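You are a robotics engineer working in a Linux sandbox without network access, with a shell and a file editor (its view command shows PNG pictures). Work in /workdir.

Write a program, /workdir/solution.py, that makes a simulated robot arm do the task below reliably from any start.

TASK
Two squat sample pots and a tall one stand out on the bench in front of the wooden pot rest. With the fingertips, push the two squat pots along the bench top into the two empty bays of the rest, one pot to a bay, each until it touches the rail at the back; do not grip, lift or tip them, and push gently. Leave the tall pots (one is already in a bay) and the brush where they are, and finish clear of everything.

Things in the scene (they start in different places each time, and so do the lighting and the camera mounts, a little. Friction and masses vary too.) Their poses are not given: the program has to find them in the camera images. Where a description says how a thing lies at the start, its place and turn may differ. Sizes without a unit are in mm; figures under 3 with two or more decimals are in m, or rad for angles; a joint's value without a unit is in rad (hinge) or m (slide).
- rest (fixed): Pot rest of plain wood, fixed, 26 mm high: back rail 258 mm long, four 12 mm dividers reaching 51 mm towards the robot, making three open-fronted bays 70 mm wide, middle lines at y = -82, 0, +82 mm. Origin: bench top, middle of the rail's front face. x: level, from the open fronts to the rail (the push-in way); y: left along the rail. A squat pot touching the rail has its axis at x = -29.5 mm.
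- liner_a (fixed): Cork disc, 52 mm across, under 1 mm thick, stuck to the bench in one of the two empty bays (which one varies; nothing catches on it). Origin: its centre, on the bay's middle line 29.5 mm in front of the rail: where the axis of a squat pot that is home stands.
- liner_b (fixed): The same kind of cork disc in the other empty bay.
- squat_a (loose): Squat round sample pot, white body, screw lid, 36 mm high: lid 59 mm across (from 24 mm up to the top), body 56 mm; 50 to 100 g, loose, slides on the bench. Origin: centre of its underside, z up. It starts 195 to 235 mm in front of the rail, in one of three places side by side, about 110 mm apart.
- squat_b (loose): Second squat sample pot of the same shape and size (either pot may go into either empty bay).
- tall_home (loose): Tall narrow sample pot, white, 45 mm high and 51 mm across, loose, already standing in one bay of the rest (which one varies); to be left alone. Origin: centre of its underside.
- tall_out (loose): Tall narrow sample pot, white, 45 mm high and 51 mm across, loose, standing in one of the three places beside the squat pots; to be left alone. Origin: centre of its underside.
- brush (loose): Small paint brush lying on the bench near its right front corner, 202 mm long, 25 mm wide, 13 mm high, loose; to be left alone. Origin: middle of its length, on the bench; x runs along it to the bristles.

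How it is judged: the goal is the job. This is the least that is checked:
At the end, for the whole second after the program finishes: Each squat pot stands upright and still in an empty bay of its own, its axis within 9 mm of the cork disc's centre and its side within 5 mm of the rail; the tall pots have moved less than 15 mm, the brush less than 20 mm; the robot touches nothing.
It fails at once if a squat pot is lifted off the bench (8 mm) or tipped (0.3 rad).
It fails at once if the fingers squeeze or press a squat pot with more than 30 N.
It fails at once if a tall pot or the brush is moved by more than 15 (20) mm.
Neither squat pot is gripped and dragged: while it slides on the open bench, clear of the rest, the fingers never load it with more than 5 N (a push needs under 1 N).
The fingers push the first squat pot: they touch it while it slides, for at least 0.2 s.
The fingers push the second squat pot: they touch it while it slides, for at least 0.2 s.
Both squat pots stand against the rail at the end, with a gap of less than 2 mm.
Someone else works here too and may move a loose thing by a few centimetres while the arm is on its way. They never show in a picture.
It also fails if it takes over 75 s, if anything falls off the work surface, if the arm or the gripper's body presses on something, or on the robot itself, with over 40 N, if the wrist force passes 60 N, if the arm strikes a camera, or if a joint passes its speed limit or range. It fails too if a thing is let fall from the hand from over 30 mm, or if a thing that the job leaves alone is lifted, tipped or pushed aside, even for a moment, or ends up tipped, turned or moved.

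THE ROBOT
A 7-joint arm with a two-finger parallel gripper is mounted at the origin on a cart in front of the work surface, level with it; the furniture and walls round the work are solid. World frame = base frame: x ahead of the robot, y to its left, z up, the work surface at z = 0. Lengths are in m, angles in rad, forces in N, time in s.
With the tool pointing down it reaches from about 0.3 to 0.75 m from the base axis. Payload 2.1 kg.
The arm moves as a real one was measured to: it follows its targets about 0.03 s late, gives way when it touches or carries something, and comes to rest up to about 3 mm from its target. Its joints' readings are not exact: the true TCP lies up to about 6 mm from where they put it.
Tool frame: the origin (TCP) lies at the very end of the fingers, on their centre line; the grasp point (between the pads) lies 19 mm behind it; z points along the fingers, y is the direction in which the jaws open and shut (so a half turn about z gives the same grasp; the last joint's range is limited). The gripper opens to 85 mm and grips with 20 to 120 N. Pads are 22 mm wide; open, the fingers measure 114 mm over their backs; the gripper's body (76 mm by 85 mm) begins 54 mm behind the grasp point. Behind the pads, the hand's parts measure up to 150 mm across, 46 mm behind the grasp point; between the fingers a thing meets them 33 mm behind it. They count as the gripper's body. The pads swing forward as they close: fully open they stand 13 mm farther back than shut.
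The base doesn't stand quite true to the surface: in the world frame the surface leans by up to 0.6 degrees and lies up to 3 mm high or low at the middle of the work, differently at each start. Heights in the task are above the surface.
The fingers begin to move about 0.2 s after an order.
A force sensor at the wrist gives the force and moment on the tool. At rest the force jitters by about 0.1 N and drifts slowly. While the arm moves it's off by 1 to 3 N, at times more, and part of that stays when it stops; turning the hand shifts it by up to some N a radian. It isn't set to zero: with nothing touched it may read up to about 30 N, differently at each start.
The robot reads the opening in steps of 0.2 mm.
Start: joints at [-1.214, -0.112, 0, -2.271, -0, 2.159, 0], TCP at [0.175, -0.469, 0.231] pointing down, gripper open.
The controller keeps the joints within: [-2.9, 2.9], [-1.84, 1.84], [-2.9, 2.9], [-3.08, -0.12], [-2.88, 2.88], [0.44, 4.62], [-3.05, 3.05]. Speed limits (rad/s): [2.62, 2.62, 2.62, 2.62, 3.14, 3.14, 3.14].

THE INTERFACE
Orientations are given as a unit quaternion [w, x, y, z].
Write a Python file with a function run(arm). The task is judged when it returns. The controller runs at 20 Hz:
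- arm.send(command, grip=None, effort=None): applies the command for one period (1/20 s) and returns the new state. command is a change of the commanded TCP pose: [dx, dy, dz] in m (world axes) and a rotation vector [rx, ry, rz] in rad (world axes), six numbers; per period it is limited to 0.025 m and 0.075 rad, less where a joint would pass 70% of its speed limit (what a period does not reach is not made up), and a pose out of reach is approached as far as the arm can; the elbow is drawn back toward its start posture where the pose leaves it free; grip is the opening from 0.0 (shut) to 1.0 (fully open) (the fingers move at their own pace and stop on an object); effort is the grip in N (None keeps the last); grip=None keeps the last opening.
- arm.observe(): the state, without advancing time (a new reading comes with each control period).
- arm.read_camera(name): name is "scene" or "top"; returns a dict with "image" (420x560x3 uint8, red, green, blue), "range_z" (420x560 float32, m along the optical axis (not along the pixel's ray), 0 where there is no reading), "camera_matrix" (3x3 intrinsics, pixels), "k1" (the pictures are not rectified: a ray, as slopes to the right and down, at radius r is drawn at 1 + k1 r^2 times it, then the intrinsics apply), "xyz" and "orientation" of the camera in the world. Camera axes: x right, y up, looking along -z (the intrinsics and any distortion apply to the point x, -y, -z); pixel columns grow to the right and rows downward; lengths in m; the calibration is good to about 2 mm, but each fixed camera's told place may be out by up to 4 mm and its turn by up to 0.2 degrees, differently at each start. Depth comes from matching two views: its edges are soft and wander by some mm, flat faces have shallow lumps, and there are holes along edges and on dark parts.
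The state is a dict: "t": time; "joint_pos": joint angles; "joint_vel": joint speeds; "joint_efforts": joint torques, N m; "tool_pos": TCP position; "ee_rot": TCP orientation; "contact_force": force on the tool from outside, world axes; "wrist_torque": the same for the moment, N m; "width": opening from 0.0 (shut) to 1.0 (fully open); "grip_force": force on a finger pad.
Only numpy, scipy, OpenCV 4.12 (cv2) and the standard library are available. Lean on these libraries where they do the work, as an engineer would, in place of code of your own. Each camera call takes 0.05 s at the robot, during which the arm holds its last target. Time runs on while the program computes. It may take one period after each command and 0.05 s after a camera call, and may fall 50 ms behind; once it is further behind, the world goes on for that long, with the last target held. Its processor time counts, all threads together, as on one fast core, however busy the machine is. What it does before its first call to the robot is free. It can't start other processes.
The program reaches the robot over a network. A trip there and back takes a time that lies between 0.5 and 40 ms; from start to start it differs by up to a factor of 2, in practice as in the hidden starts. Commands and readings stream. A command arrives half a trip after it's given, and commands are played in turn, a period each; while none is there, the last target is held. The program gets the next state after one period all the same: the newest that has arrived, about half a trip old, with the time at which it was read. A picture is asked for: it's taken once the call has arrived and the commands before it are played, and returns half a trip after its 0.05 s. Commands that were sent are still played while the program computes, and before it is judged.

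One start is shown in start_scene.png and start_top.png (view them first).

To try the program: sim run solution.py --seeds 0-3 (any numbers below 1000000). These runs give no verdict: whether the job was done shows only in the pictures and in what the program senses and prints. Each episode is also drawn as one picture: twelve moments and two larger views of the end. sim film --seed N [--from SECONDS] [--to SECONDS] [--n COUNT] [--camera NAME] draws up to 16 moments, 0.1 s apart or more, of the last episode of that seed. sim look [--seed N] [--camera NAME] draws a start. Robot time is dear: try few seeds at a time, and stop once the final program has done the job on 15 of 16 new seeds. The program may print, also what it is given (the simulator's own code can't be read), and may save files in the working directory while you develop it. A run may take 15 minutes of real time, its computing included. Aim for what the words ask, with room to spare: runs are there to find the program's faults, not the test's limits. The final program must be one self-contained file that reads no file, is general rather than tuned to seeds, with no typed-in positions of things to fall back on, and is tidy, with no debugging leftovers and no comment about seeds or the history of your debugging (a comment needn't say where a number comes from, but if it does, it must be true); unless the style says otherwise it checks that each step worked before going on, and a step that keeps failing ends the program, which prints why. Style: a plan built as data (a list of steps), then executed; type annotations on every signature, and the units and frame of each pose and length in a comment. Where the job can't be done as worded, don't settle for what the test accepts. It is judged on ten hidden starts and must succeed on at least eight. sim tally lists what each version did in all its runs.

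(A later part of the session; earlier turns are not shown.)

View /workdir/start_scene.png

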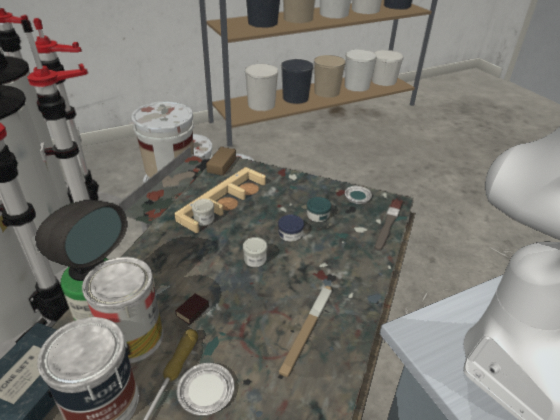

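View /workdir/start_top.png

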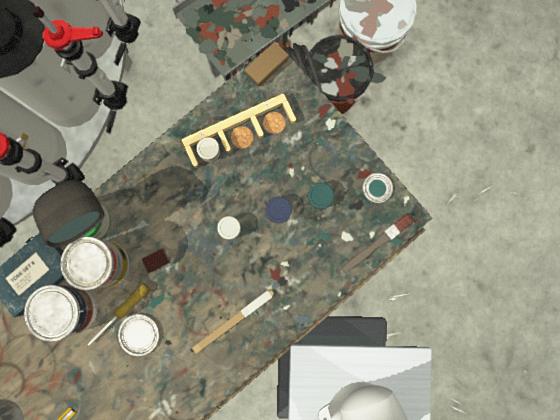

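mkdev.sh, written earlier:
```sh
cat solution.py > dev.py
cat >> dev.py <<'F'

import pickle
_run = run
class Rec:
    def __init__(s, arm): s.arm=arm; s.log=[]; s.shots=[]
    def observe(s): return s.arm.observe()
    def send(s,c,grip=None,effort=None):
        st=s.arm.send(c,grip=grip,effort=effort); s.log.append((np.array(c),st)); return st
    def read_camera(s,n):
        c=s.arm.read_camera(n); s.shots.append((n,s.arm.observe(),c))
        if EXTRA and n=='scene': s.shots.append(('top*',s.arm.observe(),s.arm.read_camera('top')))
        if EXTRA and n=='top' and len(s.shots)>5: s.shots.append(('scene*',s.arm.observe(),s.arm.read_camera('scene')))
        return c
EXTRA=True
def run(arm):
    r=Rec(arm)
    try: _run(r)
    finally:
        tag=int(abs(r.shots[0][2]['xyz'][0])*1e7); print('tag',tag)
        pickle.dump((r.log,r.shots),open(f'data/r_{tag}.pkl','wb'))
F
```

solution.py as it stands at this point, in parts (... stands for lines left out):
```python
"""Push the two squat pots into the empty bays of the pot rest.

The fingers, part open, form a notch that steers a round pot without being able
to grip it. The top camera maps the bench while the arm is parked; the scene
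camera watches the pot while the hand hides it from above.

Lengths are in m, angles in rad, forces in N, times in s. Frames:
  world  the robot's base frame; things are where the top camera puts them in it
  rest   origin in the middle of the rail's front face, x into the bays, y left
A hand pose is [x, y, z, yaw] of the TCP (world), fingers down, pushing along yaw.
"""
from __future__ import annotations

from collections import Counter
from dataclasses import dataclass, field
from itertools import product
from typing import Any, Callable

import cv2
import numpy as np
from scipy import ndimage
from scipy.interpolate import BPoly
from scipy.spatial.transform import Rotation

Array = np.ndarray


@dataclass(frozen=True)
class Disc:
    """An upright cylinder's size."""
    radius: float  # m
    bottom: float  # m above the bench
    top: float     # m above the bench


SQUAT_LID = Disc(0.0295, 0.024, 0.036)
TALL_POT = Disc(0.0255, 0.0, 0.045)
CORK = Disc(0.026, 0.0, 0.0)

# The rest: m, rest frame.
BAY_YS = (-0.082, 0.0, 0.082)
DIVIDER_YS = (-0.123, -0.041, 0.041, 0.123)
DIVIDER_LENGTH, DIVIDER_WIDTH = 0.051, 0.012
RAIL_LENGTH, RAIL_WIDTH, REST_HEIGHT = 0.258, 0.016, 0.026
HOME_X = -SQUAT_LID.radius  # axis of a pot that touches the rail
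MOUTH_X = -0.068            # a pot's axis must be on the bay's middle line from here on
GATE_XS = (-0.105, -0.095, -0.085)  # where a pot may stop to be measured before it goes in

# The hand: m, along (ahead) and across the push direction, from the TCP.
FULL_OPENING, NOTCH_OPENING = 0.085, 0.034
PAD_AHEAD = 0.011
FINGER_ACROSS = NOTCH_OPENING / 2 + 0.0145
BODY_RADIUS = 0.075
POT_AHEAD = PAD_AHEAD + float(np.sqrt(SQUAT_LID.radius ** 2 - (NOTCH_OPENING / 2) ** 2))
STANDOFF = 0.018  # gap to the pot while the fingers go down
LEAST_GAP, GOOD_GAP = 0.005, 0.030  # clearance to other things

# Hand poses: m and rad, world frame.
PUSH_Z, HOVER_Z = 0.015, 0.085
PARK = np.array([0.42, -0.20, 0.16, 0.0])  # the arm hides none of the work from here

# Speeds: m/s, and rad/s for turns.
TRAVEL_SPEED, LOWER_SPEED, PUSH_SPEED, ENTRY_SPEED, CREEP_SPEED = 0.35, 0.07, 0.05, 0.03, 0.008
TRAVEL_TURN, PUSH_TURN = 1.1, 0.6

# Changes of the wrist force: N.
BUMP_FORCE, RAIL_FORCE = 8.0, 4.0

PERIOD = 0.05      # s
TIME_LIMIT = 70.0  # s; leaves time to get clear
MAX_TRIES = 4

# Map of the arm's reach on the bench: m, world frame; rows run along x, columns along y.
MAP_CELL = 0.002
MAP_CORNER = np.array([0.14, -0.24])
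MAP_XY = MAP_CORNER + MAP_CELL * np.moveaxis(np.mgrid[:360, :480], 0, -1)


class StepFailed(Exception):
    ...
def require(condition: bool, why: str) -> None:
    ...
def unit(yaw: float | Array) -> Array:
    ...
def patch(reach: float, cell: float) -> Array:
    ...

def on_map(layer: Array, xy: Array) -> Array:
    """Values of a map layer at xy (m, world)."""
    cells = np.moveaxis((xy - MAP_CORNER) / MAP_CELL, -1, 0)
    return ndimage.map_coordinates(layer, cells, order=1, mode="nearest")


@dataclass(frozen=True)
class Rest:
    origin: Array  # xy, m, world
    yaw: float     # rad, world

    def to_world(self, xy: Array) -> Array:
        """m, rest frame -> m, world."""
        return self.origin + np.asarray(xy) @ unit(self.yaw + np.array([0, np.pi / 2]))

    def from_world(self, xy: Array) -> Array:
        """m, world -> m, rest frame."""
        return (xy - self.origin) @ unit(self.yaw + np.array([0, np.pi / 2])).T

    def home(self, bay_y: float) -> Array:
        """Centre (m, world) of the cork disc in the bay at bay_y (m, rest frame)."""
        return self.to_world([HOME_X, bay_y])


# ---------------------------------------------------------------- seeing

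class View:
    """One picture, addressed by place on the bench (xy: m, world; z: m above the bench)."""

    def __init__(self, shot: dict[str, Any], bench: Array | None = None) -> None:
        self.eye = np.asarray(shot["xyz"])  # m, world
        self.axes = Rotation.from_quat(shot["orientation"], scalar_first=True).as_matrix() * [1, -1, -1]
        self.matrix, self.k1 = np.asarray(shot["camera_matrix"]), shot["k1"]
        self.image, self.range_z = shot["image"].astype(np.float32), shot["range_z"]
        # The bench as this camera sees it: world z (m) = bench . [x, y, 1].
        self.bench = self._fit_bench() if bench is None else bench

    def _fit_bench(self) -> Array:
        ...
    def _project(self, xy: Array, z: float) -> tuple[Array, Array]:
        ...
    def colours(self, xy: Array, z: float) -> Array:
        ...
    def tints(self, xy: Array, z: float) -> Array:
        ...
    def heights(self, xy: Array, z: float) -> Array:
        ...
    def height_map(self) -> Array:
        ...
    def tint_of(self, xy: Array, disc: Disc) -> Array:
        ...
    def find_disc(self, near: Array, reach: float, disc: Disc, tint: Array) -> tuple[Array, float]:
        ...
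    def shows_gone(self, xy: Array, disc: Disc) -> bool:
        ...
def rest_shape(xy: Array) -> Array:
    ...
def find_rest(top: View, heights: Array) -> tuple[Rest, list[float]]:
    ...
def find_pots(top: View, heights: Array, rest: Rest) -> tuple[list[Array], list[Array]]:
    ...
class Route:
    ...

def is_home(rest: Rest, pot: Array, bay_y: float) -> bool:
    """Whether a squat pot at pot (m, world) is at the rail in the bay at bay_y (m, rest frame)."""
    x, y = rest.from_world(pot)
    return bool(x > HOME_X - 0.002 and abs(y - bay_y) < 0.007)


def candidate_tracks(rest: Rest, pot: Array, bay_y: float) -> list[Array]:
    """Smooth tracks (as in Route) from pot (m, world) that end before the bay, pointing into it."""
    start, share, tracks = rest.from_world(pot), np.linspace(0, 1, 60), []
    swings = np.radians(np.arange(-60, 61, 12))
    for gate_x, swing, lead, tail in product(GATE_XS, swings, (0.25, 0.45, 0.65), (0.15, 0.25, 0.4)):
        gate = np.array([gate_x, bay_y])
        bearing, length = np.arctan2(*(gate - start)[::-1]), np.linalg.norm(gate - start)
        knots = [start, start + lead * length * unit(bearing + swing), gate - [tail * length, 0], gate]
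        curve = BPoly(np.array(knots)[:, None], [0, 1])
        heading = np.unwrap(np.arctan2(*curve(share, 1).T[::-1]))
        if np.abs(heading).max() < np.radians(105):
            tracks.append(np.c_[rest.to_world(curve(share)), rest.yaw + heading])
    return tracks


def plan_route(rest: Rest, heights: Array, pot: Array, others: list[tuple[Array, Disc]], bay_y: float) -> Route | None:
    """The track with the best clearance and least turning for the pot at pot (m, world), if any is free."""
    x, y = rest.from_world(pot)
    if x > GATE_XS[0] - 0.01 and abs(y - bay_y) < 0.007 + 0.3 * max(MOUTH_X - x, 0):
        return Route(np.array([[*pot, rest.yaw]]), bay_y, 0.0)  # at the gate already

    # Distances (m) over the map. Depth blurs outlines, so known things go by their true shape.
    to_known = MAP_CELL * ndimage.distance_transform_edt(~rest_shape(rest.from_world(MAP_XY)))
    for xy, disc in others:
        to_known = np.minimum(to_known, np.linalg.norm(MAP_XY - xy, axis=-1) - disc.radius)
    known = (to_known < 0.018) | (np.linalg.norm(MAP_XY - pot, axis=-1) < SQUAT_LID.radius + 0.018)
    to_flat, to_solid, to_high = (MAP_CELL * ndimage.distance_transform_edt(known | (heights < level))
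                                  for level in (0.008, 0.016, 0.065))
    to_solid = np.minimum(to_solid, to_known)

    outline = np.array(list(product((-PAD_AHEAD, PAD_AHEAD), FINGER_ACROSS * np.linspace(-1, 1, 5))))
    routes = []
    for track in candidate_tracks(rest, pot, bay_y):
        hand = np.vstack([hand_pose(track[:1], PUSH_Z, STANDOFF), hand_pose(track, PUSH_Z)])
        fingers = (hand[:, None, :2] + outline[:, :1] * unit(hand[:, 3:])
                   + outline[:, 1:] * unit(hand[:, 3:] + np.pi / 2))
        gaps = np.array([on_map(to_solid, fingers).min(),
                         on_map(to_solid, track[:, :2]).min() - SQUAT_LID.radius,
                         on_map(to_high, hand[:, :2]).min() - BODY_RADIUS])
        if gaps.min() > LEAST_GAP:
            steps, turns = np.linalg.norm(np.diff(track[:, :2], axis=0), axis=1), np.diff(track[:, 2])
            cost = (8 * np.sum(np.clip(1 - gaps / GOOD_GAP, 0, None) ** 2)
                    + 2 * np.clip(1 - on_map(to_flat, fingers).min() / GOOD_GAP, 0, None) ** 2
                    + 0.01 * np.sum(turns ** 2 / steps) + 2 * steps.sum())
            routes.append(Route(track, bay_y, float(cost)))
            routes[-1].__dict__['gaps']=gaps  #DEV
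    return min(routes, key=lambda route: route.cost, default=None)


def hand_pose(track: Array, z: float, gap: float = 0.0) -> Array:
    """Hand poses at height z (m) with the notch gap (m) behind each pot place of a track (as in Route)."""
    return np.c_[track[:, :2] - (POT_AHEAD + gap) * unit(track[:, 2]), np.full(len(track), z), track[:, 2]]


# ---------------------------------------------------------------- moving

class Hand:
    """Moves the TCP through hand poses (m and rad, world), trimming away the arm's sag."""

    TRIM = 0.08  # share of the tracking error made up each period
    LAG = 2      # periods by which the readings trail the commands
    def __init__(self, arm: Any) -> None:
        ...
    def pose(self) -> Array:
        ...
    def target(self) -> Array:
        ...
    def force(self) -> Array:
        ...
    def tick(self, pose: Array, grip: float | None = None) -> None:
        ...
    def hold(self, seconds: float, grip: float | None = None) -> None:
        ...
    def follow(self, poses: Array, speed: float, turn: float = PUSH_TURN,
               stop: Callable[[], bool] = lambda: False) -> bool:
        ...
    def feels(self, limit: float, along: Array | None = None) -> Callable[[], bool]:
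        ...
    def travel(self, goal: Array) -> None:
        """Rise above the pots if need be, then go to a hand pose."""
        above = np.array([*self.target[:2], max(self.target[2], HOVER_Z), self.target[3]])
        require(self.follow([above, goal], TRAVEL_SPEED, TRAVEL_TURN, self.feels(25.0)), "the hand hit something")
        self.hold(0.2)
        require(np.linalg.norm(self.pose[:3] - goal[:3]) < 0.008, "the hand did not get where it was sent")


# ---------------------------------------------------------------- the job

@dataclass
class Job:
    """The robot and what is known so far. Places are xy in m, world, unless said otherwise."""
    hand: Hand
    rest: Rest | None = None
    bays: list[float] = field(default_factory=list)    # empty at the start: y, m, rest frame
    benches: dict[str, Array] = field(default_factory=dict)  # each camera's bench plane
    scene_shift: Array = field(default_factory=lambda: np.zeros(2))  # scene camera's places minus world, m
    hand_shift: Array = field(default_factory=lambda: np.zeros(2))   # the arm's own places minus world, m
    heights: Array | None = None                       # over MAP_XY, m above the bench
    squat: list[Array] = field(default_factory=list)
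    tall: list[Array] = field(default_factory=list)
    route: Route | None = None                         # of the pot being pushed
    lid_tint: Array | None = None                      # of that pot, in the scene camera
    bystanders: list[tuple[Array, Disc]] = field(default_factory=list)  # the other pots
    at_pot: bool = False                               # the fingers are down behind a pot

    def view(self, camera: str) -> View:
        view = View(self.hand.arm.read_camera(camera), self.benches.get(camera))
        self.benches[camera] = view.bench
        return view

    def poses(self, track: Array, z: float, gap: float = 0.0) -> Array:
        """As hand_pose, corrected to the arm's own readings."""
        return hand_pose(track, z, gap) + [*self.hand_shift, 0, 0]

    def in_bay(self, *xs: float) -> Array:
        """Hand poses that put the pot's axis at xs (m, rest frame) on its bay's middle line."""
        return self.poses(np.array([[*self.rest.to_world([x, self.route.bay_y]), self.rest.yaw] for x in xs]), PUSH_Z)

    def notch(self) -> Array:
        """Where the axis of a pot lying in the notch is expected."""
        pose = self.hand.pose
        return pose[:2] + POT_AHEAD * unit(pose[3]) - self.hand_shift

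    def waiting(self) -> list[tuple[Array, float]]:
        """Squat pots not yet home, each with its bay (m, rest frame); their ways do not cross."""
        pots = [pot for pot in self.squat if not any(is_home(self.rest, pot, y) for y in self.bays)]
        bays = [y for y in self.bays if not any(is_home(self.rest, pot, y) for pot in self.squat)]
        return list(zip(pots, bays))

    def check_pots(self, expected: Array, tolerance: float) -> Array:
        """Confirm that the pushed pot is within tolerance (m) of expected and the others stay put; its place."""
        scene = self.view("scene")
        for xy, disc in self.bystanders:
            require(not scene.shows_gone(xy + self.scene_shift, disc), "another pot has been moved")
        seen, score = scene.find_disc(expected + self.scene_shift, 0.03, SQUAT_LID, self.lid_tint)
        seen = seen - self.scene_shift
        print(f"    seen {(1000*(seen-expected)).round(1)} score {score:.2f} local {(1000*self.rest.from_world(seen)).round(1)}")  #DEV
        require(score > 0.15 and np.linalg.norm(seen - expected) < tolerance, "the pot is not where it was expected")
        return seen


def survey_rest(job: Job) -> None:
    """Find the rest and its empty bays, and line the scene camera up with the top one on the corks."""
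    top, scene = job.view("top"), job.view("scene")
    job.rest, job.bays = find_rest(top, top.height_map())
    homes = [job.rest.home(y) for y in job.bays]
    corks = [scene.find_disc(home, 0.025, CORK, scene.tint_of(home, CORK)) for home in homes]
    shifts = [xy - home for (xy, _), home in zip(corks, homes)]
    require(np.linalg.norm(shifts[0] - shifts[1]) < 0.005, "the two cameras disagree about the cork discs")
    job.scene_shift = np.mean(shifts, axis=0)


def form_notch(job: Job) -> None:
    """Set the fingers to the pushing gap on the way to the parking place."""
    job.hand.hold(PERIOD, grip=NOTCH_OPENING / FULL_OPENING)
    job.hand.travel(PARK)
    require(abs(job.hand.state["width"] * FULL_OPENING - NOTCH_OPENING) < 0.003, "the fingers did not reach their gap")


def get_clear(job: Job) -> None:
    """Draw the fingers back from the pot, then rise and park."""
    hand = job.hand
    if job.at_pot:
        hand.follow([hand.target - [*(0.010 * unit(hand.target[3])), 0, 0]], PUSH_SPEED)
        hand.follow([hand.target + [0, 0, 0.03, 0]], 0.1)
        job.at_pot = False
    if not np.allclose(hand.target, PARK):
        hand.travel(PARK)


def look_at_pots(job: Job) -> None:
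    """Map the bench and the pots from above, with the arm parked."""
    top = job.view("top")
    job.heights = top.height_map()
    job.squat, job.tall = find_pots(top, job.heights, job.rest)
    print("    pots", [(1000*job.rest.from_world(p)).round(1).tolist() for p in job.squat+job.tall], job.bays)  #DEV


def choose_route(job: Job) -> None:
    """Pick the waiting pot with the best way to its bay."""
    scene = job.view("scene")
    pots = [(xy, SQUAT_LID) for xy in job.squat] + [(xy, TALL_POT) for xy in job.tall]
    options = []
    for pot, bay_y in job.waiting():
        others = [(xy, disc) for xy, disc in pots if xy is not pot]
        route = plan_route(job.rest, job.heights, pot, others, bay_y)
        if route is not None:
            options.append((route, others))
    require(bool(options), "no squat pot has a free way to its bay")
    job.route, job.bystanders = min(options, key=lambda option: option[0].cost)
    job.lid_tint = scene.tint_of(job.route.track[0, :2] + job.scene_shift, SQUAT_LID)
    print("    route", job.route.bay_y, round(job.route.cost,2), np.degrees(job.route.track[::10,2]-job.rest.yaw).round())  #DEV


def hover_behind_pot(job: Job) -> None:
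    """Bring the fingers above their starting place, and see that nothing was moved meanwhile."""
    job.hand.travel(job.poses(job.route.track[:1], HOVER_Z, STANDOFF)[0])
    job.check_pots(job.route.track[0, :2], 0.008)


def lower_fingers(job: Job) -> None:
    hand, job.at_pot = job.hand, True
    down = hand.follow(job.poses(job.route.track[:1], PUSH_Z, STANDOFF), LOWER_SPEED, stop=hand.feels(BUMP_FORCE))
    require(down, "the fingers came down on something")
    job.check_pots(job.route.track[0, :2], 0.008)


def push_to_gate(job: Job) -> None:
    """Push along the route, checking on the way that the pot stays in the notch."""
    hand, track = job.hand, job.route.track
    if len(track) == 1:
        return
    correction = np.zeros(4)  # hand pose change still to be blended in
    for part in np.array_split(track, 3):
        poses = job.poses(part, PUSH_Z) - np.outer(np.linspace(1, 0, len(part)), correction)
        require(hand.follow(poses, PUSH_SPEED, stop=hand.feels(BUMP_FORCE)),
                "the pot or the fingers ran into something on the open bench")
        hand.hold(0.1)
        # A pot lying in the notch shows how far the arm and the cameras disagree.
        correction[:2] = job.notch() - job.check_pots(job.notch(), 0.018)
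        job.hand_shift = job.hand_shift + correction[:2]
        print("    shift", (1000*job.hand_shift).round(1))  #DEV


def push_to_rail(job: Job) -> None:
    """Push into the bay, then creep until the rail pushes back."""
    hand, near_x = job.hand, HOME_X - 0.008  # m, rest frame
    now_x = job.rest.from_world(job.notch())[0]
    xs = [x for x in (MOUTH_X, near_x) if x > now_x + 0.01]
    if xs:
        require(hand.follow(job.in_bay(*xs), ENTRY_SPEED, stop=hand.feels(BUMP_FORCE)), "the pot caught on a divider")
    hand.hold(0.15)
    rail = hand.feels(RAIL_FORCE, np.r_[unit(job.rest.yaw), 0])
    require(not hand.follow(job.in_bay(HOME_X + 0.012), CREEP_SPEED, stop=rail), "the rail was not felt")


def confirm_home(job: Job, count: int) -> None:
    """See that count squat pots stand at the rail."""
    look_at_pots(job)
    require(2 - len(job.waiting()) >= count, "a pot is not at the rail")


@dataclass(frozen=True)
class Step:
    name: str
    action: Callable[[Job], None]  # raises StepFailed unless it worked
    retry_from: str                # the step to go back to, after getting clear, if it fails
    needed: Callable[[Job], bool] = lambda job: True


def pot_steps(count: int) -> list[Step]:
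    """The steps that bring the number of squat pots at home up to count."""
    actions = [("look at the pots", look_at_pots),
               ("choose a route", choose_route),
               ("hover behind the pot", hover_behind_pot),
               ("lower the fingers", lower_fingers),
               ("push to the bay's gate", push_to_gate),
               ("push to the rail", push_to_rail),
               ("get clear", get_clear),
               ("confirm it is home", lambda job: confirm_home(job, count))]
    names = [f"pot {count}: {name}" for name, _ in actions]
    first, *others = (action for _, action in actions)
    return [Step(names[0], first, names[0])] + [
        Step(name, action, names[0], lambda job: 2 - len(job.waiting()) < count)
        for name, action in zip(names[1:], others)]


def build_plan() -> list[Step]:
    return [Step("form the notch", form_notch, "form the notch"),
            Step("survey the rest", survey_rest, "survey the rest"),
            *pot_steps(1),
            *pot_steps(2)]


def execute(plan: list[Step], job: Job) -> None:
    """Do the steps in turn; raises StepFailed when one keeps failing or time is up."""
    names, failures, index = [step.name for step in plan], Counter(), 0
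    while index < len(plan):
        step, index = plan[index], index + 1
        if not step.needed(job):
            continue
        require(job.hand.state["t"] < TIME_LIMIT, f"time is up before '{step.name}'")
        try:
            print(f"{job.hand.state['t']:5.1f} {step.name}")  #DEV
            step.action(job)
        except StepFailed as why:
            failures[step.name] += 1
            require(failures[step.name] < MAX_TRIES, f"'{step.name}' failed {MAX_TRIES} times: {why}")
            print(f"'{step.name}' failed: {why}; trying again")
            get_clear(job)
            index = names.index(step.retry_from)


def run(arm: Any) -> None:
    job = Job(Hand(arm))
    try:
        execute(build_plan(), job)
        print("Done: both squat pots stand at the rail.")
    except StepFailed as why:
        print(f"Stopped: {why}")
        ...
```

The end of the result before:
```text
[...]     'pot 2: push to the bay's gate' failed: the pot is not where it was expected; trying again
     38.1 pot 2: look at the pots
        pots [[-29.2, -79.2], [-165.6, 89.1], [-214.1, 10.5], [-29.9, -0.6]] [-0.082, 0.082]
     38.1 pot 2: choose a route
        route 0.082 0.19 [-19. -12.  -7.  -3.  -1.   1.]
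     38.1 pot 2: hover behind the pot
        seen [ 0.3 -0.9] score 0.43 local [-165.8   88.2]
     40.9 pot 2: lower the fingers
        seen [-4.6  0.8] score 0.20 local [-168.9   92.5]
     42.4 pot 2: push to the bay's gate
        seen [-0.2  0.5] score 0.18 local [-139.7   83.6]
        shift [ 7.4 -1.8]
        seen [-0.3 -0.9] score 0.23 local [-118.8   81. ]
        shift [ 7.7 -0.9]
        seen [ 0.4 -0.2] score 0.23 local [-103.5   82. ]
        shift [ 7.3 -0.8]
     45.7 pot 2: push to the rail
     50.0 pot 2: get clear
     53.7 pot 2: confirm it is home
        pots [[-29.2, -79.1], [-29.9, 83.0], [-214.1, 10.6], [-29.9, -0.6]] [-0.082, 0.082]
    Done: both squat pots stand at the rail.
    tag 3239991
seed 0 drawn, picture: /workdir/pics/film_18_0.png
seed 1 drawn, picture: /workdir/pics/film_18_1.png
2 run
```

```bash
cd /workdir; ls -la data/r_*; rm data/r_*; sim film --seed 0 --from 5.7 --to 11.2 --n 6 --camera scene;  sim film --seed 0 --from 5.7 --to 11.2 --n 6 --camera top; ls pics
```

View /workdir/pics/film_18_1.png

```text
-rw-r--r-- 1 agent agent 67108864 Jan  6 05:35 data/r_3109123.pkl
-rw-r--r-- 1 agent agent 67108864 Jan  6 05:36 data/r_3239991.pkl
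picture: /workdir/pics/part_0_0.png
picture: /workdir/pics/part_1_0.png
film_18_0.png
film_18_1.png
h.png
o1.png
o2.png
part_0_0.png
part_1_0.png
scene_a.png
scene_b.png
top_a.png
top_b.png
```

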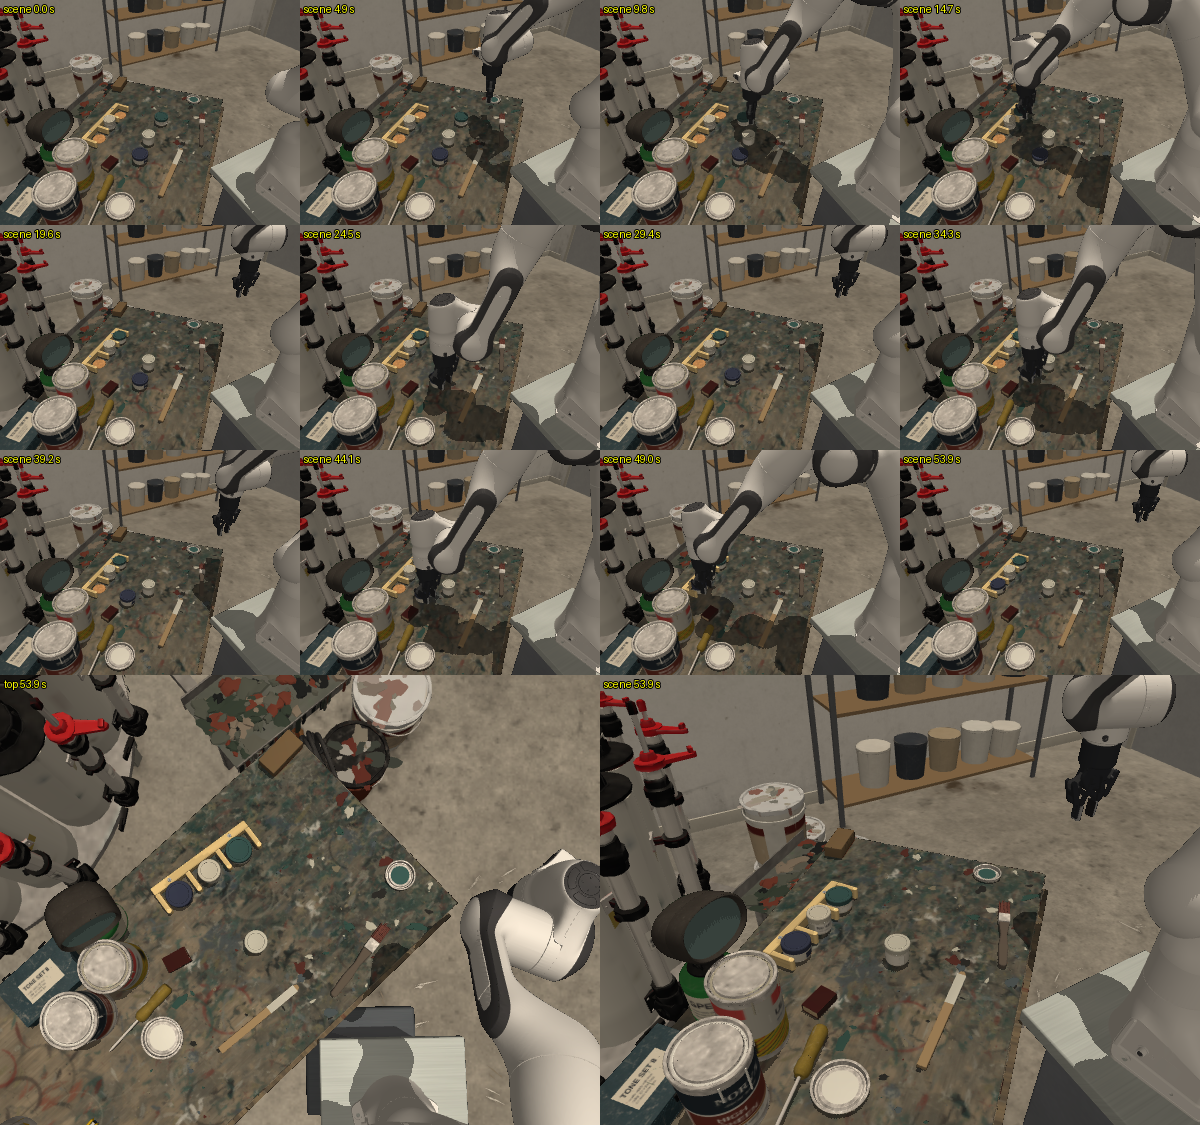

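View /workdir/pics/part_0_0.png

View /workdir/pics/part_1_0.png

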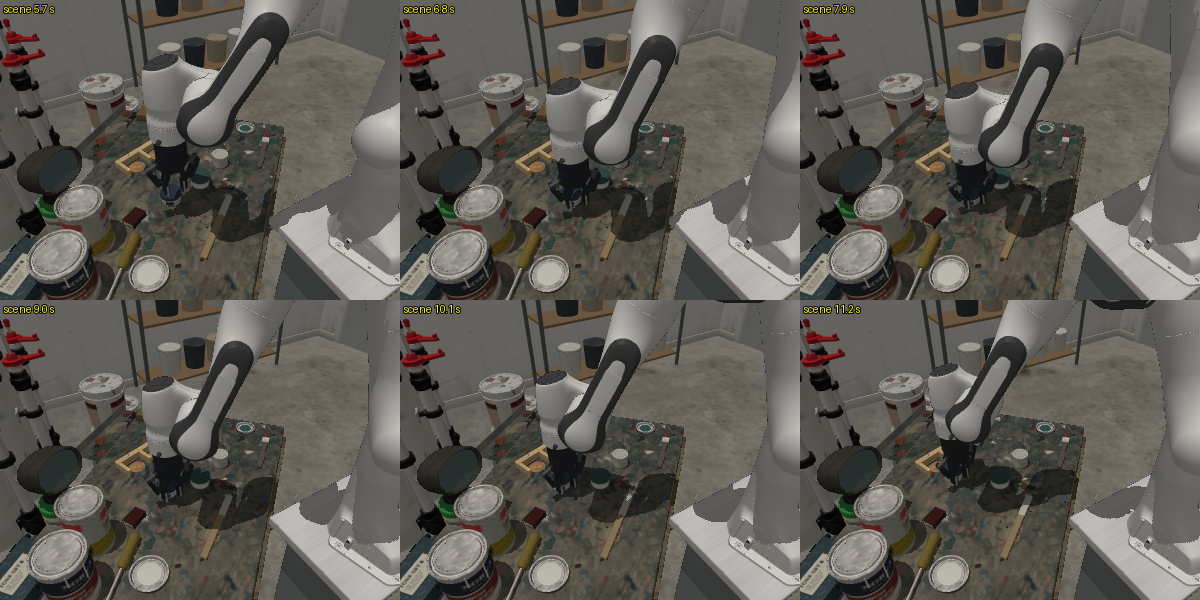

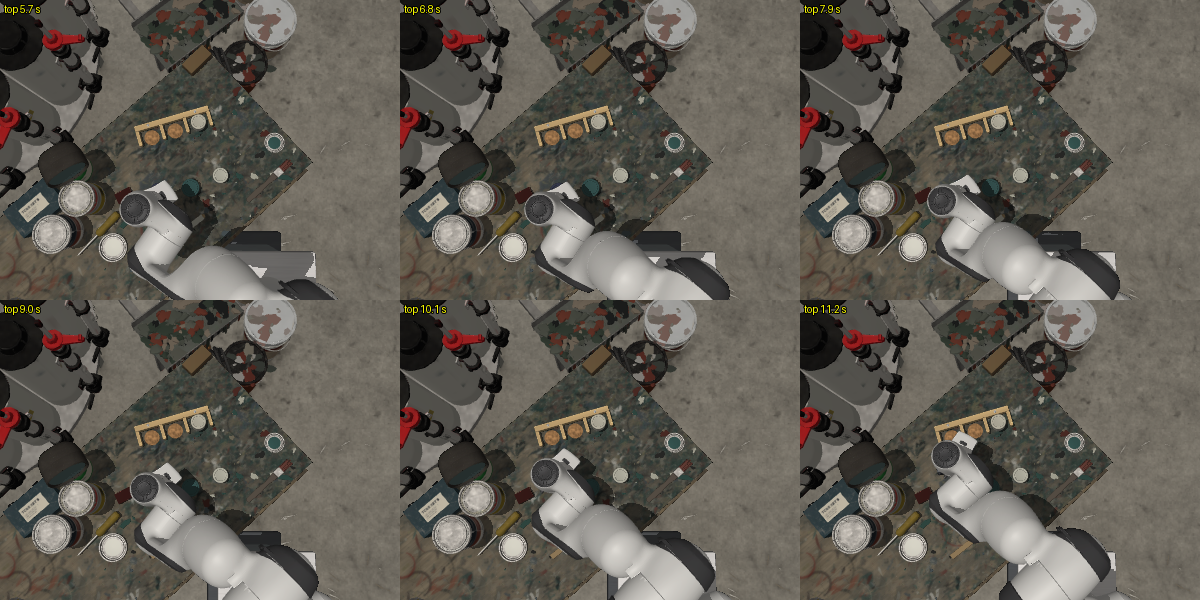

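```bash
cd /workdir; python3 - <<'E'
s=open('solution.py').read()
s=s.replace('''to grip it. The top camera maps the bench while the arm is parked; the scene
camera watches the pot while the hand hides it from above.
''','''to grip it. Each pot is pushed twice: along a curve to a "gate" in front of its
bay, and from there in until the rail is felt. The top camera maps the bench with
the arm parked before and after each push; where the pot stops at the gate shows
how far arm and camera disagree. While the arm hides the pots from above, the
scene camera checks that nobody has moved them.
''')
s=s.replace("MOUTH_X = -0.068 ","MOUTH_X = -0.062 ")
s=s.replace("STANDOFF = 0.018  # gap to the pot while the fingers go down\n","STANDOFF, GATE_STANDOFF = 0.018, 0.010  # gap to the pot while the fingers go down\n")
s=s.replace("PUSH_Z, HOVER_Z = 0.015, 0.085","PUSH_Z, CLEAR_Z, HOVER_Z = 0.015, 0.080, 0.105  # pushing; above the pots; out of the scene camera's way")
s=s.replace("PARK = np.array([0.42, -0.20, 0.16, 0.0])","PARK = np.array([0.42, -0.14, 0.13, 0.2])")
s=s.replace("= 0.35, 0.07, 0.05, 0.03, 0.008","= 0.45, 0.09, 0.05, 0.03, 0.008")
a=s.index('@dataclass(frozen=True)\nclass Route'); b=s.index('def candidate_tracks')
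s=s[:a]+'''@dataclass(frozen=True)
class Route:
    """The way of one push."""
    track: Array     # rows of [x, y, push direction] of the pot's axis: m and rad, world
    bay_y: float     # m, rest frame
    standoff: float  # m between notch and pot before the push
    cost: float


def is_home(rest: Rest, pot: Array, bay_y: float) -> bool:
    """Whether a squat pot at pot (m, world) is at the rail in the bay at bay_y (m, rest frame)."""
    x, y = rest.from_world(pot)
    return bool(x > HOME_X - 0.0015 and abs(y - bay_y) < 0.007)


def is_at_gate(rest: Rest, pot: Array, bay_y: float) -> bool:
    """Whether a squat pot at pot (m, world) can go into the bay without the hand turning."""
    x, y = rest.from_world(pot)
    return bool(x > GATE_XS[0] - 0.02 and abs(y - bay_y) < max(0.007, 0.004 + 0.4 * (MOUTH_X - x)))


def hand_poses(track: Array, z: float, gap: float = 0.0) -> Array:
    """Hand poses at height z (m) with the notch gap (m) behind each place of a track (as in Route)."""
    return np.c_[track[:, :2] - (POT_AHEAD + gap) * unit(track[:, 2]), np.full(len(track), z), track[:, 2]]


'''+s[b:]
a=s.index('def hand_pose(track'); b=s.index('# ---------------------------------------------------------------- moving')
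s=s[:a]+s[b:]
s=s.replace('hand_pose(','hand_poses(')
a=s.index("    x, y = rest.from_world(pot)\n    if x > GATE_XS[0] - 0.01"); b=s.index("    # Distances (m) over the map.")
s=s[:a]+s[b:]
s=s.replace('''    routes = []
    for track in candidate_tracks(rest, pot, bay_y):
        hand = np.vstack([hand_poses(track[:1], PUSH_Z, STANDOFF), hand_poses(track, PUSH_Z)])''','''    if is_at_gate(rest, pot, bay_y):  # only the start is open to doubt; the bay leads on from there
        tracks, standoff = [np.array([[*pot, rest.yaw]])], GATE_STANDOFF
    else:
        tracks, standoff = candidate_tracks(rest, pot, bay_y), STANDOFF
    routes = []
    for track in tracks:
        hand = np.vstack([hand_poses(track[:1], PUSH_Z, standoff), hand_poses(track, PUSH_Z)])''')
s=s.replace('''        gaps = np.array([on_map(to_solid, fingers).min(),
                         on_map(to_solid, track[:, :2]).min() - SQUAT_LID.radius,
''','''        if len(track) == 1:
            fingers = fingers[:1]
        gaps = np.array([on_map(to_solid, fingers).min(),
                         on_map(to_solid, track[1:, :2]).min(initial=np.inf) - SQUAT_LID.radius,
''')
s=s.replace("Route(track, bay_y, float(cost))","Route(track, bay_y, standoff, float(cost))")
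s=s.replace("max(self.target[2], HOVER_Z)","max(self.target[2], CLEAR_Z + 0.02)")
a=s.index('# ---------------------------------------------------------------- the job'); b=s.index('def execute')
s=s[:a]+'''# ---------------------------------------------------------------- the job

@dataclass
class Job:
    """The robot and what is known so far. Places are xy in m, world, unless said otherwise."""
    hand: Hand
    benches: dict[str, Array] = field(default_factory=dict)  # each camera's bench plane, as in View
    rest: Rest | None = None
    bays: list[float] = field(default_factory=list)  # empty at the start: y, m, rest frame
    heights: Array | None = None                     # over MAP_XY, m above the bench
    squat: list[Array] = field(default_factory=list)
    tall: list[Array] = field(default_factory=list)
    route: Route | None = None                       # of the push in hand
    bystanders: list[tuple[Array, Disc]] = field(default_factory=list)  # the pots it leaves alone
    lid_tint: Array | None = None                    # of the pushed pot, in the scene camera
    scene_shift: Array | None = None                 # the scene camera's places minus world, m
    hand_shift: Array = field(default_factory=lambda: np.zeros(2))  # the arm's own places minus world, m
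    left_at: Array | None = None                     # where the notch left the pot at the gate

    def view(self, camera: str) -> View:
        view = View(self.hand.arm.read_camera(camera), self.benches.get(camera))
        self.benches[camera] = view.bench
        return view

    def poses(self, track: Array, z: float, gap: float = 0.0) -> Array:
        """As hand_poses, corrected to the arm's own readings."""
        return hand_poses(track, z, gap) + [*self.hand_shift, 0, 0]

    def in_bay(self, xs: list[float]) -> Array:
        """Hand poses that put the pot's axis at xs (m, rest frame) on its bay's middle line."""
        return self.poses(np.array([[*self.rest.to_world([x, self.route.bay_y]), self.rest.yaw] for x in xs]), PUSH_Z)

    def notch(self) -> Array:
        """Where the axis of a pot lying in the notch should be."""
        pose = self.hand.pose
        return pose[:2] + POT_AHEAD * unit(pose[3]) - self.hand_shift

    def waiting(self) -> list[tuple[Array, float]]:
        """Squat pots not yet home, each with its bay (m, rest frame); their ways do not cross."""
        pots = [pot for pot in self.squat if not any(is_home(self.rest, pot, y) for y in self.bays)]
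        bays = [y for y in self.bays if not any(is_home(self.rest, pot, y) for pot in self.squat)]
        return list(zip(pots, bays))

    def at_gate(self) -> list[tuple[Array, float]]:
        """Those of the waiting pots that are ready to go in."""
        return [(pot, y) for pot, y in self.waiting() if is_at_gate(self.rest, pot, y)]

    def pots_home(self) -> int:
        return len(self.bays) - len(self.waiting())

    def check_pots(self, expected: Array, tolerance: float, may_be_hidden: bool = True) -> None:
        """Fail if the scene camera shows the pushed pot over tolerance (m) from expected, or another pot moved."""
        scene = self.view("scene")
        for xy, disc in self.bystanders:
            require(not scene.shows_gone(xy + self.scene_shift, disc), "another pot has been moved")
        expected = expected + self.scene_shift
        seen, score = scene.find_disc(expected, 0.05, SQUAT_LID, self.lid_tint)
        print(f"    seen {(1000*(seen-expected)).round(1)} score {score:.2f} gone {scene.shows_gone(expected, SQUAT_LID)}")  #DEV
        if score > PLAIN_OUTLINE:
            require(np.linalg.norm(seen - expected) < tolerance, "the pot is not where it should be")
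        else:
            require(may_be_hidden and not scene.shows_gone(expected, SQUAT_LID), "the pot is not to be seen in its place")


def form_notch(job: Job) -> None:
    """Set the fingers to the pushing gap on the way to the parking place."""
    job.hand.hold(PERIOD, grip=NOTCH_OPENING / FULL_OPENING)
    job.hand.travel(PARK)
    require(abs(job.hand.state["width"] * FULL_OPENING - NOTCH_OPENING) < 0.003, "the fingers did not reach their gap")


def survey_rest(job: Job) -> None:
    top = job.view("top")
    job.rest, job.bays = find_rest(top, top.height_map())


def look_at_pots(job: Job) -> None:
    """Map the bench and the pots from above, with the arm parked."""
    top = job.view("top")
    job.heights = top.height_map()
    job.squat, job.tall = find_pots(top, job.heights, job.rest)
    print("    pots", [(1000*job.rest.from_world(p)).round(1).tolist() for p in job.squat+job.tall], job.bays)  #DEV


def choose_route(job: Job) -> None:
    """Pick a pot at its gate, or else the one with the best way there, and learn its look from the side."""
    scene = job.view("scene")
    pots = [(xy, SQUAT_LID) for xy in job.squat] + [(xy, TALL_POT) for xy in job.tall]
    options = []
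    for pot, bay_y in job.at_gate() or job.waiting():
        others = [(xy, disc) for xy, disc in pots if xy is not pot]
        route = plan_route(job.rest, job.heights, pot, others, bay_y)
        if route is not None:
            options.append((route, others))
    require(bool(options), "no squat pot has a free way to its bay")
    job.route, job.bystanders = min(options, key=lambda option: option[0].cost)
    pot = job.route.track[0, :2]
    job.lid_tint = scene.tint_of(pot, SQUAT_LID)
    seen, score = scene.find_disc(pot, 0.025, SQUAT_LID, job.lid_tint)
    job.scene_shift = seen - pot
    print("    route", job.route.bay_y, round(job.route.cost,2), (1000*job.route.gaps).round(), np.degrees(job.route.track[::10,2]-job.rest.yaw).round(), 'scene', (1000*job.scene_shift).round(1), round(score,2))  #DEV
    require(score > PLAIN_OUTLINE and np.linalg.norm(job.scene_shift) < 0.02, "the cameras disagree about the pot")


def hover_behind_pot(job: Job) -> None:
    """Bring the fingers above their starting place, and see that nothing was moved meanwhile."""
    start = job.route.track[:1]
    job.hand.travel(job.poses(start, HOVER_Z, job.route.standoff)[0])
    job.check_pots(start[0, :2], 0.005, may_be_hidden=False)


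def lower_fingers(job: Job) -> None:
    hand, start = job.hand, job.route.track[:1]
    down = hand.follow(job.poses(start, PUSH_Z, job.route.standoff), LOWER_SPEED, stop=hand.feels(BUMP_FORCE))
    require(down, "the fingers came down on something")
    job.check_pots(start[0, :2], 0.010)


def push_to_gate(job: Job) -> None:
    """Push along the route, looking on the way for signs that the pot has left the notch."""
    hand = job.hand
    for part in np.array_split(job.route.track, 3):
        free = hand.follow(job.poses(part, PUSH_Z), PUSH_SPEED, stop=hand.feels(BUMP_FORCE))
        require(free, "the pot or the fingers ran into something on the open bench")
        job.check_pots(job.notch(), 0.022)
    hand.hold(0.2)
    job.left_at = job.notch()


def measure_at_gate(job: Job) -> None:
    """See that the pot got to the gate; it lay in the notch, so its place corrects the arm's."""
    look_at_pots(job)
    error = min((job.left_at - pot for pot in job.squat), key=np.linalg.norm)
    require(np.linalg.norm(job.hand_shift + error) < 0.018, "the pot is not where the fingers left it")
    job.hand_shift = job.hand_shift + error
    print("    shift", (1000*job.hand_shift).round(1))  #DEV
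    require(bool(job.at_gate()), "the pot is not lined up with its bay")


def push_to_rail(job: Job) -> None:
    """Push into the bay, then creep until the rail pushes back."""
    hand, start_x = job.hand, job.rest.from_world(job.route.track[0, :2])[0]  # m, rest frame
    xs = [x for x in (MOUTH_X, HOME_X - 0.006) if x > start_x] or [start_x - 0.005]
    entry = np.vstack([job.poses(job.route.track[:1], PUSH_Z, 0.005), job.in_bay(xs)])
    require(hand.follow(entry, ENTRY_SPEED, stop=hand.feels(BUMP_FORCE)), "the pot caught on a divider")
    hand.hold(0.15)
    rail = hand.feels(RAIL_FORCE, np.r_[unit(job.rest.yaw), 0])
    require(not hand.follow(job.in_bay([HOME_X + 0.012]), CREEP_SPEED, stop=rail), "the rail was not felt")
    print("    rail at", (1000*job.rest.from_world(job.notch())).round(1))  #DEV


def get_clear(job: Job) -> None:
    """Draw the fingers back from the pot if they are down, then rise and park."""
    hand = job.hand
    if hand.target[2] < SQUAT_LID.top:
        back = hand.target - [*(0.007 * unit(hand.target[3])), 0, 0]
        hand.follow([back], PUSH_SPEED)
    if not np.allclose(hand.target, PARK):
        hand.travel(PARK)


def confirm_home(job: Job, count: int) -> None:
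    """See that count squat pots stand at the rail."""
    look_at_pots(job)
    require(job.pots_home() >= count, "a pot is not at the rail")


@dataclass(frozen=True)
class Step:
    name: str
    action: Callable[[Job], None]  # raises StepFailed unless it worked
    retry_from: str                # the step to go back to, after getting clear, if it fails
    needed: Callable[[Job], bool] = lambda job: True


def pot_steps(count: int) -> list[Step]:
    """The steps that bring the number of squat pots at home up to count."""
    def not_home(job: Job) -> bool:
        return job.pots_home() < count

    def not_at_gate(job: Job) -> bool:
        return not_home(job) and not job.at_gate()

    look = f"pot {count}: look at the pots"
    table = [("choose a route to the gate", choose_route, not_at_gate),
             ("hover behind it", hover_behind_pot, not_at_gate),
             ("lower the fingers", lower_fingers, not_at_gate),
             ("push it to the gate", push_to_gate, not_at_gate),
             ("leave it at the gate", get_clear, not_at_gate),
             ("measure it at the gate", measure_at_gate, not_at_gate),
             ("check the way in", choose_route, not_home),
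             ("hover at the gate", hover_behind_pot, not_home),
             ("lower the fingers at the gate", lower_fingers, not_home),
             ("push it to the rail", push_to_rail, not_home),
             ("leave it at the rail", get_clear, not_home),
             ("confirm it is home", partial(confirm_home, count=count), not_home)]
    return [Step(look, look_at_pots, look),
            *(Step(f"pot {count}: {name}", action, look, needed) for name, action, needed in table)]


def build_plan() -> list[Step]:
    return [Step("form the notch", form_notch, "form the notch"),
            Step("survey the rest", survey_rest, "survey the rest"),
            *pot_steps(1),
            *pot_steps(2)]


'''+s[b:]
s=s.replace("from itertools import product","from functools import partial\nfrom itertools import product")
s=s.replace("MAX_TRIES = 4\n","MAX_TRIES = 4\nPLAIN_OUTLINE = 0.25  # outline score from which a lid seen by the scene camera is trusted\n")
open('solution.py','w').write(s)
m=open('mkdev.sh').read()
m=m.replace("EXTRA=True","EXTRA=False").replace("pickle.dump((r.log,r.shots)","pickle.dump((r.log,[(n,s,dict(c,range_z=c['range_z'].astype(np.float16))) for n,s,c in r.shots[:50]])")
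open('mkdev.sh','w').write(m)
E
sh mkdev.sh; sim run dev.py --seeds 2-5
```

```text
seed 2: ran (43.83 s, 1.26 s of it while the program computed)
  peaks (forces smoothed over 0.04 s; joint_speed as a share of its limit): {'wrist_N': 5.24, 'joint_speed': 0.45}
  printed:
      0.0 form the notch
      2.3 survey the rest
      2.3 pot 1: look at the pots
        pots [[-198.1, -112.4], [-206.9, 110.3], [-214.2, 10.4], [-29.9, 81.9]] [-0.082, 0.0]
      2.3 pot 1: choose a route to the gate
        route -0.082 0.35 [55. 35. 32.] [30. 26. 22. 17. 12.  6.] scene [-4.6  4. ] 0.48
      2.3 pot 1: hover behind it
        seen [0.2 0. ] score 0.48 gone False
      4.7 pot 1: lower the fingers
        seen [ 0. -0.] score 0.48 gone False
      6.0 pot 1: push it to the gate
        seen [-1.8 -0.4] score 0.32 gone False
        seen [-0.7  0.1] score 0.28 gone False
        seen [ 0.5 -0.9] score 0.30 gone False
      9.8 pot 1: leave it at the gate
     11.7 pot 1: measure it at the gate
        pots [[-104.1, -79.5], [-206.9, 110.3], [-214.2, 10.4], [-29.9, 81.9]] [-0.082, 0.0]
        shift [ 0.9 -2.3]
     11.7 pot 1: check the way in
        route -0.082 0.0 [ 54.  inf 148.] [0.] scene [-8.4  3.5] 0.42
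     11.7 pot 1: hover at the gate
        seen [ 0.1 -0. ] score 0.42 gone False
     13.3 pot 1: lower the fingers at the gate
        seen [ 2.5 -3. ] score 0.27 gone False
     14.6 pot 1: push it to the rail
        rail at [-28.4 -82. ]
     19.0 pot 1: leave it at the rail
     21.0 pot 1: confirm it is home
        pots [[-29.9, -81.9], [-207.0, 110.3], [-214.2, 10.4], [-29.8, 81.9]] [-0.082, 0.0]
     21.0 pot 2: look at the pots
        pots [[-29.9, -81.9], [-207.0, 110.3], [-214.2, 10.4], [-29.8, 81.9]] [-0.082, 0.0]
     21.0 pot 2: choose a route to the gate
        route 0.0 0.97 [ 27.  28. 162.] [-33. -41. -50. -56. -55. -39.] scene [-7.   4.9] 0.51
     21.0 pot 2: hover behind it
        seen [ 2.4 -0.8] score 0.49 gone False
     23.2 pot 2: lower the fingers
        seen [ 5.  -2.8] score 0.28 gone False
     24.6 pot 2: push it to the gate
        seen [ 1.9 15.1] score 0.22 gone False
        seen [-0.7 -7.2] score 0.23 gone False
        seen [ 5.  -4.6] score 0.27 gone False
     30.8 pot 2: leave it at the gate
     32.9 pot 2: measure it at the gate
        pots [[-29.9, -81.9], [-95.3, -2.6], [-214.2, 10.4], [-29.8, 81.9]] [-0.082, 0.0]
        shift [-0.1 -0.4]
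     32.9 pot 2: check the way in
        route 0.0 0.0 [ 37.  inf 205.] [0.] scene [-12.2   5.2] 0.42
     32.9 pot 2: hover at the gate
        seen [0.1 0. ] score 0.43 gone False
     34.6 pot 2: lower the fingers at the gate
        seen [ 6.8 -4.2] score 0.24 gone False
     36.0 pot 2: push it to the rail
        rail at [-27.4   0. ]
     40.1 pot 2: leave it at the rail
     42.3 pot 2: confirm it is home
        pots [[-29.9, -81.9], [-29.3, 1.6], [-214.2, 10.4], [-29.8, 81.9]] [-0.082, 0.0]
    Done: both squat pots stand at the rail.
    tag 2950512
seed 3: ran (46.04 s, 1.32 s of it while the program computed)
  peaks (forces smoothed over 0.04 s; joint_speed as a share of its limit): {'wrist_N': 5.1, 'joint_speed': 0.45}
  printed:
      0.0 form the notch
      2.3 survey the rest
      2.3 pot 1: look at the pots
        pots [[-211.6, -112.4], [-208.4, 117.5], [-195.9, -4.2], [-30.5, 81.9]] [-0.082, 0.0]
      2.3 pot 1: choose a route to the gate
        route -0.082 0.93 [ 42.  28. 101.] [-9.  4. 21. 35. 34. 18.] scene [-5.4  8.3] 0.44
      2.3 pot 1: hover behind it
        seen [ 0.5 -1.2] score 0.38 gone False
      4.7 pot 1: lower the fingers
        seen [ 3.1 -5. ] score 0.30 gone False
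      6.0 pot 1: push it to the gate
        seen [ 0.1 -7.1] score 0.30 gone False
        seen [ 1.1 -6.8] score 0.31 gone False
        seen [-0.4 -8.3] score 0.25 gone False
     11.2 pot 1: leave it at the gate
     13.2 pot 1: measure it at the gate
        pots [[-100.0, -81.4], [-208.5, 117.5], [-195.9, -4.2], [-30.5, 81.9]] [-0.082, 0.0]
        shift [5.1 2.1]
     13.2 pot 1: check the way in
        route -0.082 0.0 [ 35.  inf 209.] [0.] scene [-6.9  7.5] 0.43
     13.2 pot 1: hover at the gate
        seen [ 0.8 -1.5] score 0.36 gone False
     15.0 pot 1: lower the fingers at the gate
        seen [ 4.7 -4.9] score 0.30 gone False
     16.3 pot 1: push it to the rail
        rail at [-28.6 -82. ]
     20.5 pot 1: leave it at the rail
     22.7 pot 1: confirm it is home
        pots [[-30.0, -82.3], [-208.5, 117.6], [-195.9, -4.2], [-30.5, 81.9]] [-0.082, 0.0]
     22.7 pot 2: look at the pots
        pots [[-30.1, -82.3], [-208.4, 117.6], [-196.0, -4.2], [-30.5, 81.9]] [-0.082, 0.0]
     22.7 pot 2: choose a route to the gate
        route 0.0 3.35 [ 23.  20. 139.] [-20. -34. -49. -60. -63. -49.] scene [-2.7  6.3] 0.49
     22.7 pot 2: hover behind it
        seen [ 0.8 -1. ] score 0.39 gone False
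     24.8 pot 2: lower the fingers
        seen [ -3.2 -22.3] score 0.09 gone False
     26.1 pot 2: push it to the gate
        seen [-2.4  8.2] score 0.19 gone False
        seen [-1.6 -8. ] score 0.19 gone False
        seen [ 2.8 -5.1] score 0.25 gone False
     33.1 pot 2: leave it at the gate
     35.3 pot 2: measure it at the gate
        pots [[-30.1, -82.3], [-86.3, -2.0], [-196.0, -4.2], [-30.5, 81.9]] [-0.082, 0.0]
        shift [5.  3.9]
     35.3 pot 2: check the way in
        route 0.0 0.03 [ 28.  inf 244.] [0.] scene [-6.8  6.1] 0.44
     35.3 pot 2: hover at the gate
        seen [ 2.7 -1.6] score 0.36 gone False
     37.2 pot 2: lower the fingers at the gate
        seen [ 5.2 -3.8] score 0.27 gone False
     38.5 pot 2: push it to the rail
        rail at [-28.7   0. ]
     42.2 pot 2: leave it at the rail
     44.5 pot 2: confirm it is home
        pots [[-30.0, -82.3], [-29.7, 0.8], [-195.9, -4.2], [-30.4, 81.8]] [-0.082, 0.0]
    Done: both squat pots stand at the rail.
    tag 2994684
seed 4: ran (42.14 s, 1.27 s of it while the program computed)
  peaks (forces smoothed over 0.04 s; joint_speed as a share of its limit): {'wrist_N': 5.29, 'joint_speed': 0.48}
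  printed:
      0.0 form the notch
      2.3 survey the rest
      2.3 pot 1: look at the pots
        pots [[-214.0, -111.7], [-196.4, 104.3], [-196.1, 4.5], [-29.8, 0.1]] [-0.082, 0.082]
      2.3 pot 1: choose a route to the gate
        route 0.082 0.21 [ 31.  36. 190.] [-26. -23. -19. -15. -11.  -5.] scene [1.4 0.6] 0.49
      2.3 pot 1: hover behind it
        seen [ 3.6 -2.1] score 0.42 gone False
      5.0 pot 1: lower the fingers
        seen [-11.1  -4.4] score 0.15 gone False
      6.3 pot 1: push it to the gate
        seen [-2.8 -5.8] score 0.16 gone False
        seen [-1.4 -5.5] score 0.11 gone False
        seen [-15.   15.7] score 0.07 gone False
     10.0 pot 1: leave it at the gate
     12.1 pot 1: measure it at the gate
        pots [[-213.9, -111.7], [-112.3, 84.9], [-196.1, 4.5], [-29.8, 0.1]] [-0.082, 0.082]
        shift [ 8.6 -0.5]
     12.1 pot 1: check the way in
        route 0.082 0.0 [ 31.  inf 222.] [0.] scene [2.1 0.7] 0.43
     12.1 pot 1: hover at the gate
        seen [-0.6 -0.2] score 0.37 gone False
     13.9 pot 1: lower the fingers at the gate
        seen [ 4.1 -2.3] score 0.10 gone False
     15.3 pot 1: push it to the rail
        rail at [-27.3  82. ]
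     20.0 pot 1: leave it at the rail
     22.2 pot 1: confirm it is home
        pots [[-214.0, -111.7], [-29.5, 81.7], [-196.1, 4.5], [-29.7, 0.1]] [-0.082, 0.082]
     22.2 pot 2: look at the pots
        pots [[-213.9, -111.7], [-29.4, 81.7], [-196.2, 4.4], [-29.8, 0.2]] [-0.082, 0.082]
     22.2 pot 2: choose a route to the gate
        route -0.082 0.29 [43. 35. 31.] [ 3. 13. 22. 25. 21. 11.] scene [ 3.2 -0.1] 0.48
     22.2 pot 2: hover behind it
        seen [-0.1 -0. ] score 0.41 gone False
     23.8 pot 2: lower the fingers
        seen [ 0.5 -3.1] score 0.30 gone False
     25.1 pot 2: push it to the gate
        seen [ 1.2 -1.1] score 0.25 gone False
        seen [ 0.7 -1.4] score 0.27 gone False
        seen [ 3.4 -2.4] score 0.22 gone False
     29.5 pot 2: leave it at the gate
     31.3 pot 2: measure it at the gate
        pots [[-105.0, -79.6], [-29.5, 81.7], [-196.1, 4.4], [-29.7, 0.1]] [-0.082, 0.082]
        shift [10.  -2.4]
     31.3 pot 2: check the way in
        route -0.082 0.0 [ 38.  inf 128.] [0.] scene [2.4 0.8] 0.44
     31.3 pot 2: hover at the gate
        seen [-0.1 -0.8] score 0.38 gone False
     32.8 pot 2: lower the fingers at the gate
        seen [ 2.9 -3.8] score 0.23 gone False
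     34.2 pot 2: push it to the rail
        rail at [-28. -82.]
     38.6 pot 2: leave it at the rail
     40.6 pot 2: confirm it is home
        pots [[-29.5, -82.7], [-29.4, 81.7], [-196.1, 4.5], [-29.7, 0.1]] [-0.082, 0.082]
    Done: both squat pots stand at the rail.
    tag 3225543
seed 5: ran (42.83 s, 1.33 s of it while the program computed)
  peaks (forces smoothed over 0.04 s; joint_speed as a share of its limit): {'wrist_N': 5.31, 'joint_speed': 0.43}
  printed:
      0.0 form the notch
      2.3 survey the rest
      2.3 pot 1: look at the pots
        pots [[-222.9, 8.9], [-214.2, 116.0], [-199.4, -118.8], [-29.9, -81.7]] [0.0, 0.082]
      2.3 pot 1: choose a route to the gate
        route 0.0 0.24 [ 46.  35. 145.] [-4. -5. -5. -5. -4. -2.] scene [4.7 0.5] 0.48
      2.3 pot 1: hover behind it
        seen [-0.5  0.3] score 0.36 gone False
      4.7 pot 1: lower the fingers
        seen [-0.  -3.1] score 0.23 gone False
      6.0 pot 1: push it to the gate
        seen [-0.3 -2.1] score 0.18 gone False
        seen [ 0. -2.] score 0.19 gone False
        seen [-0.8 -1.9] score 0.22 gone False
      9.9 pot 1: leave it at the gate
     11.9 pot 1: measure it at the gate
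        pots [[-109.7, 2.4], [-214.2, 116.0], [-199.4, -118.7], [-29.9, -81.8]] [0.0, 0.082]
        shift [ 6.  -0.2]
     11.9 pot 1: check the way in
        route 0.0 0.0 [ 66.  inf 198.] [0.] scene [5.5 1.7] 0.47
     11.9 pot 1: hover at the gate
        seen [-0.5  0.5] score 0.34 gone False
     13.7 pot 1: lower the fingers at the gate
        seen [ 3.3 -3.6] score 0.18 gone False
     15.0 pot 1: push it to the rail
        rail at [-28.   0.]
     19.7 pot 1: leave it at the rail
     21.8 pot 1: confirm it is home
        pots [[-29.6, -0.2], [-214.2, 116.0], [-199.4, -118.8], [-29.9, -81.8]] [0.0, 0.082]
     21.8 pot 2: look at the pots
        pots [[-29.6, -0.2], [-214.2, 116.0], [-199.4, -118.8], [-29.9, -81.7]] [0.0, 0.082]
     21.8 pot 2: choose a route to the gate
        route 0.082 0.26 [ 79.  35. 177.] [-29. -25. -21. -16. -11.  -5.] scene [2.8 1.8] 0.5
     21.8 pot 2: hover behind it
        seen [ 1.9 -0.9] score 0.34 gone False
     24.0 pot 2: lower the fingers
        seen [ 6.4 -6.2] score 0.15 gone False
     25.3 pot 2: push it to the gate
        seen [3.6 1.4] score 0.17 gone False
        seen [ 6.7 -0.7] score 0.15 gone False
        seen [ 6.8 -3.4] score 0.18 gone False
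     29.3 pot 2: leave it at the gate
     31.5 pot 2: measure it at the gate
        pots [[-29.6, -0.2], [-104.4, 80.9], [-199.4, -118.8], [-29.9, -81.8]] [0.0, 0.082]
        shift [6.  0.5]
     31.5 pot 2: check the way in
        route 0.082 0.0 [ 88.  inf 221.] [0.] scene [2.5 2. ] 0.44
     31.5 pot 2: hover at the gate
        seen [-1.3  0.2] score 0.34 gone False
     33.4 pot 2: lower the fingers at the gate
        seen [ 5.  -4.1] score 0.16 gone False
     34.7 pot 2: push it to the rail
        rail at [-28.4  82. ]
     39.1 pot 2: leave it at the rail
     41.3 pot 2: confirm it is home
        pots [[-29.6, -0.2], [-30.1, 82.1], [-199.4, -118.8], [-29.9, -81.7]] [0.0, 0.082]
    Done: both squat pots stand at the rail.
    tag 2887553
seed 2 drawn, picture: /workdir/pics/film_22_2.png
seed 3 drawn, picture: /workdir/pics/film_22_3.png
seed 4 drawn, picture: /workdir/pics/film_22_4.png
seed 5 drawn, picture: /workdir/pics/film_22_5.png
4 run
```

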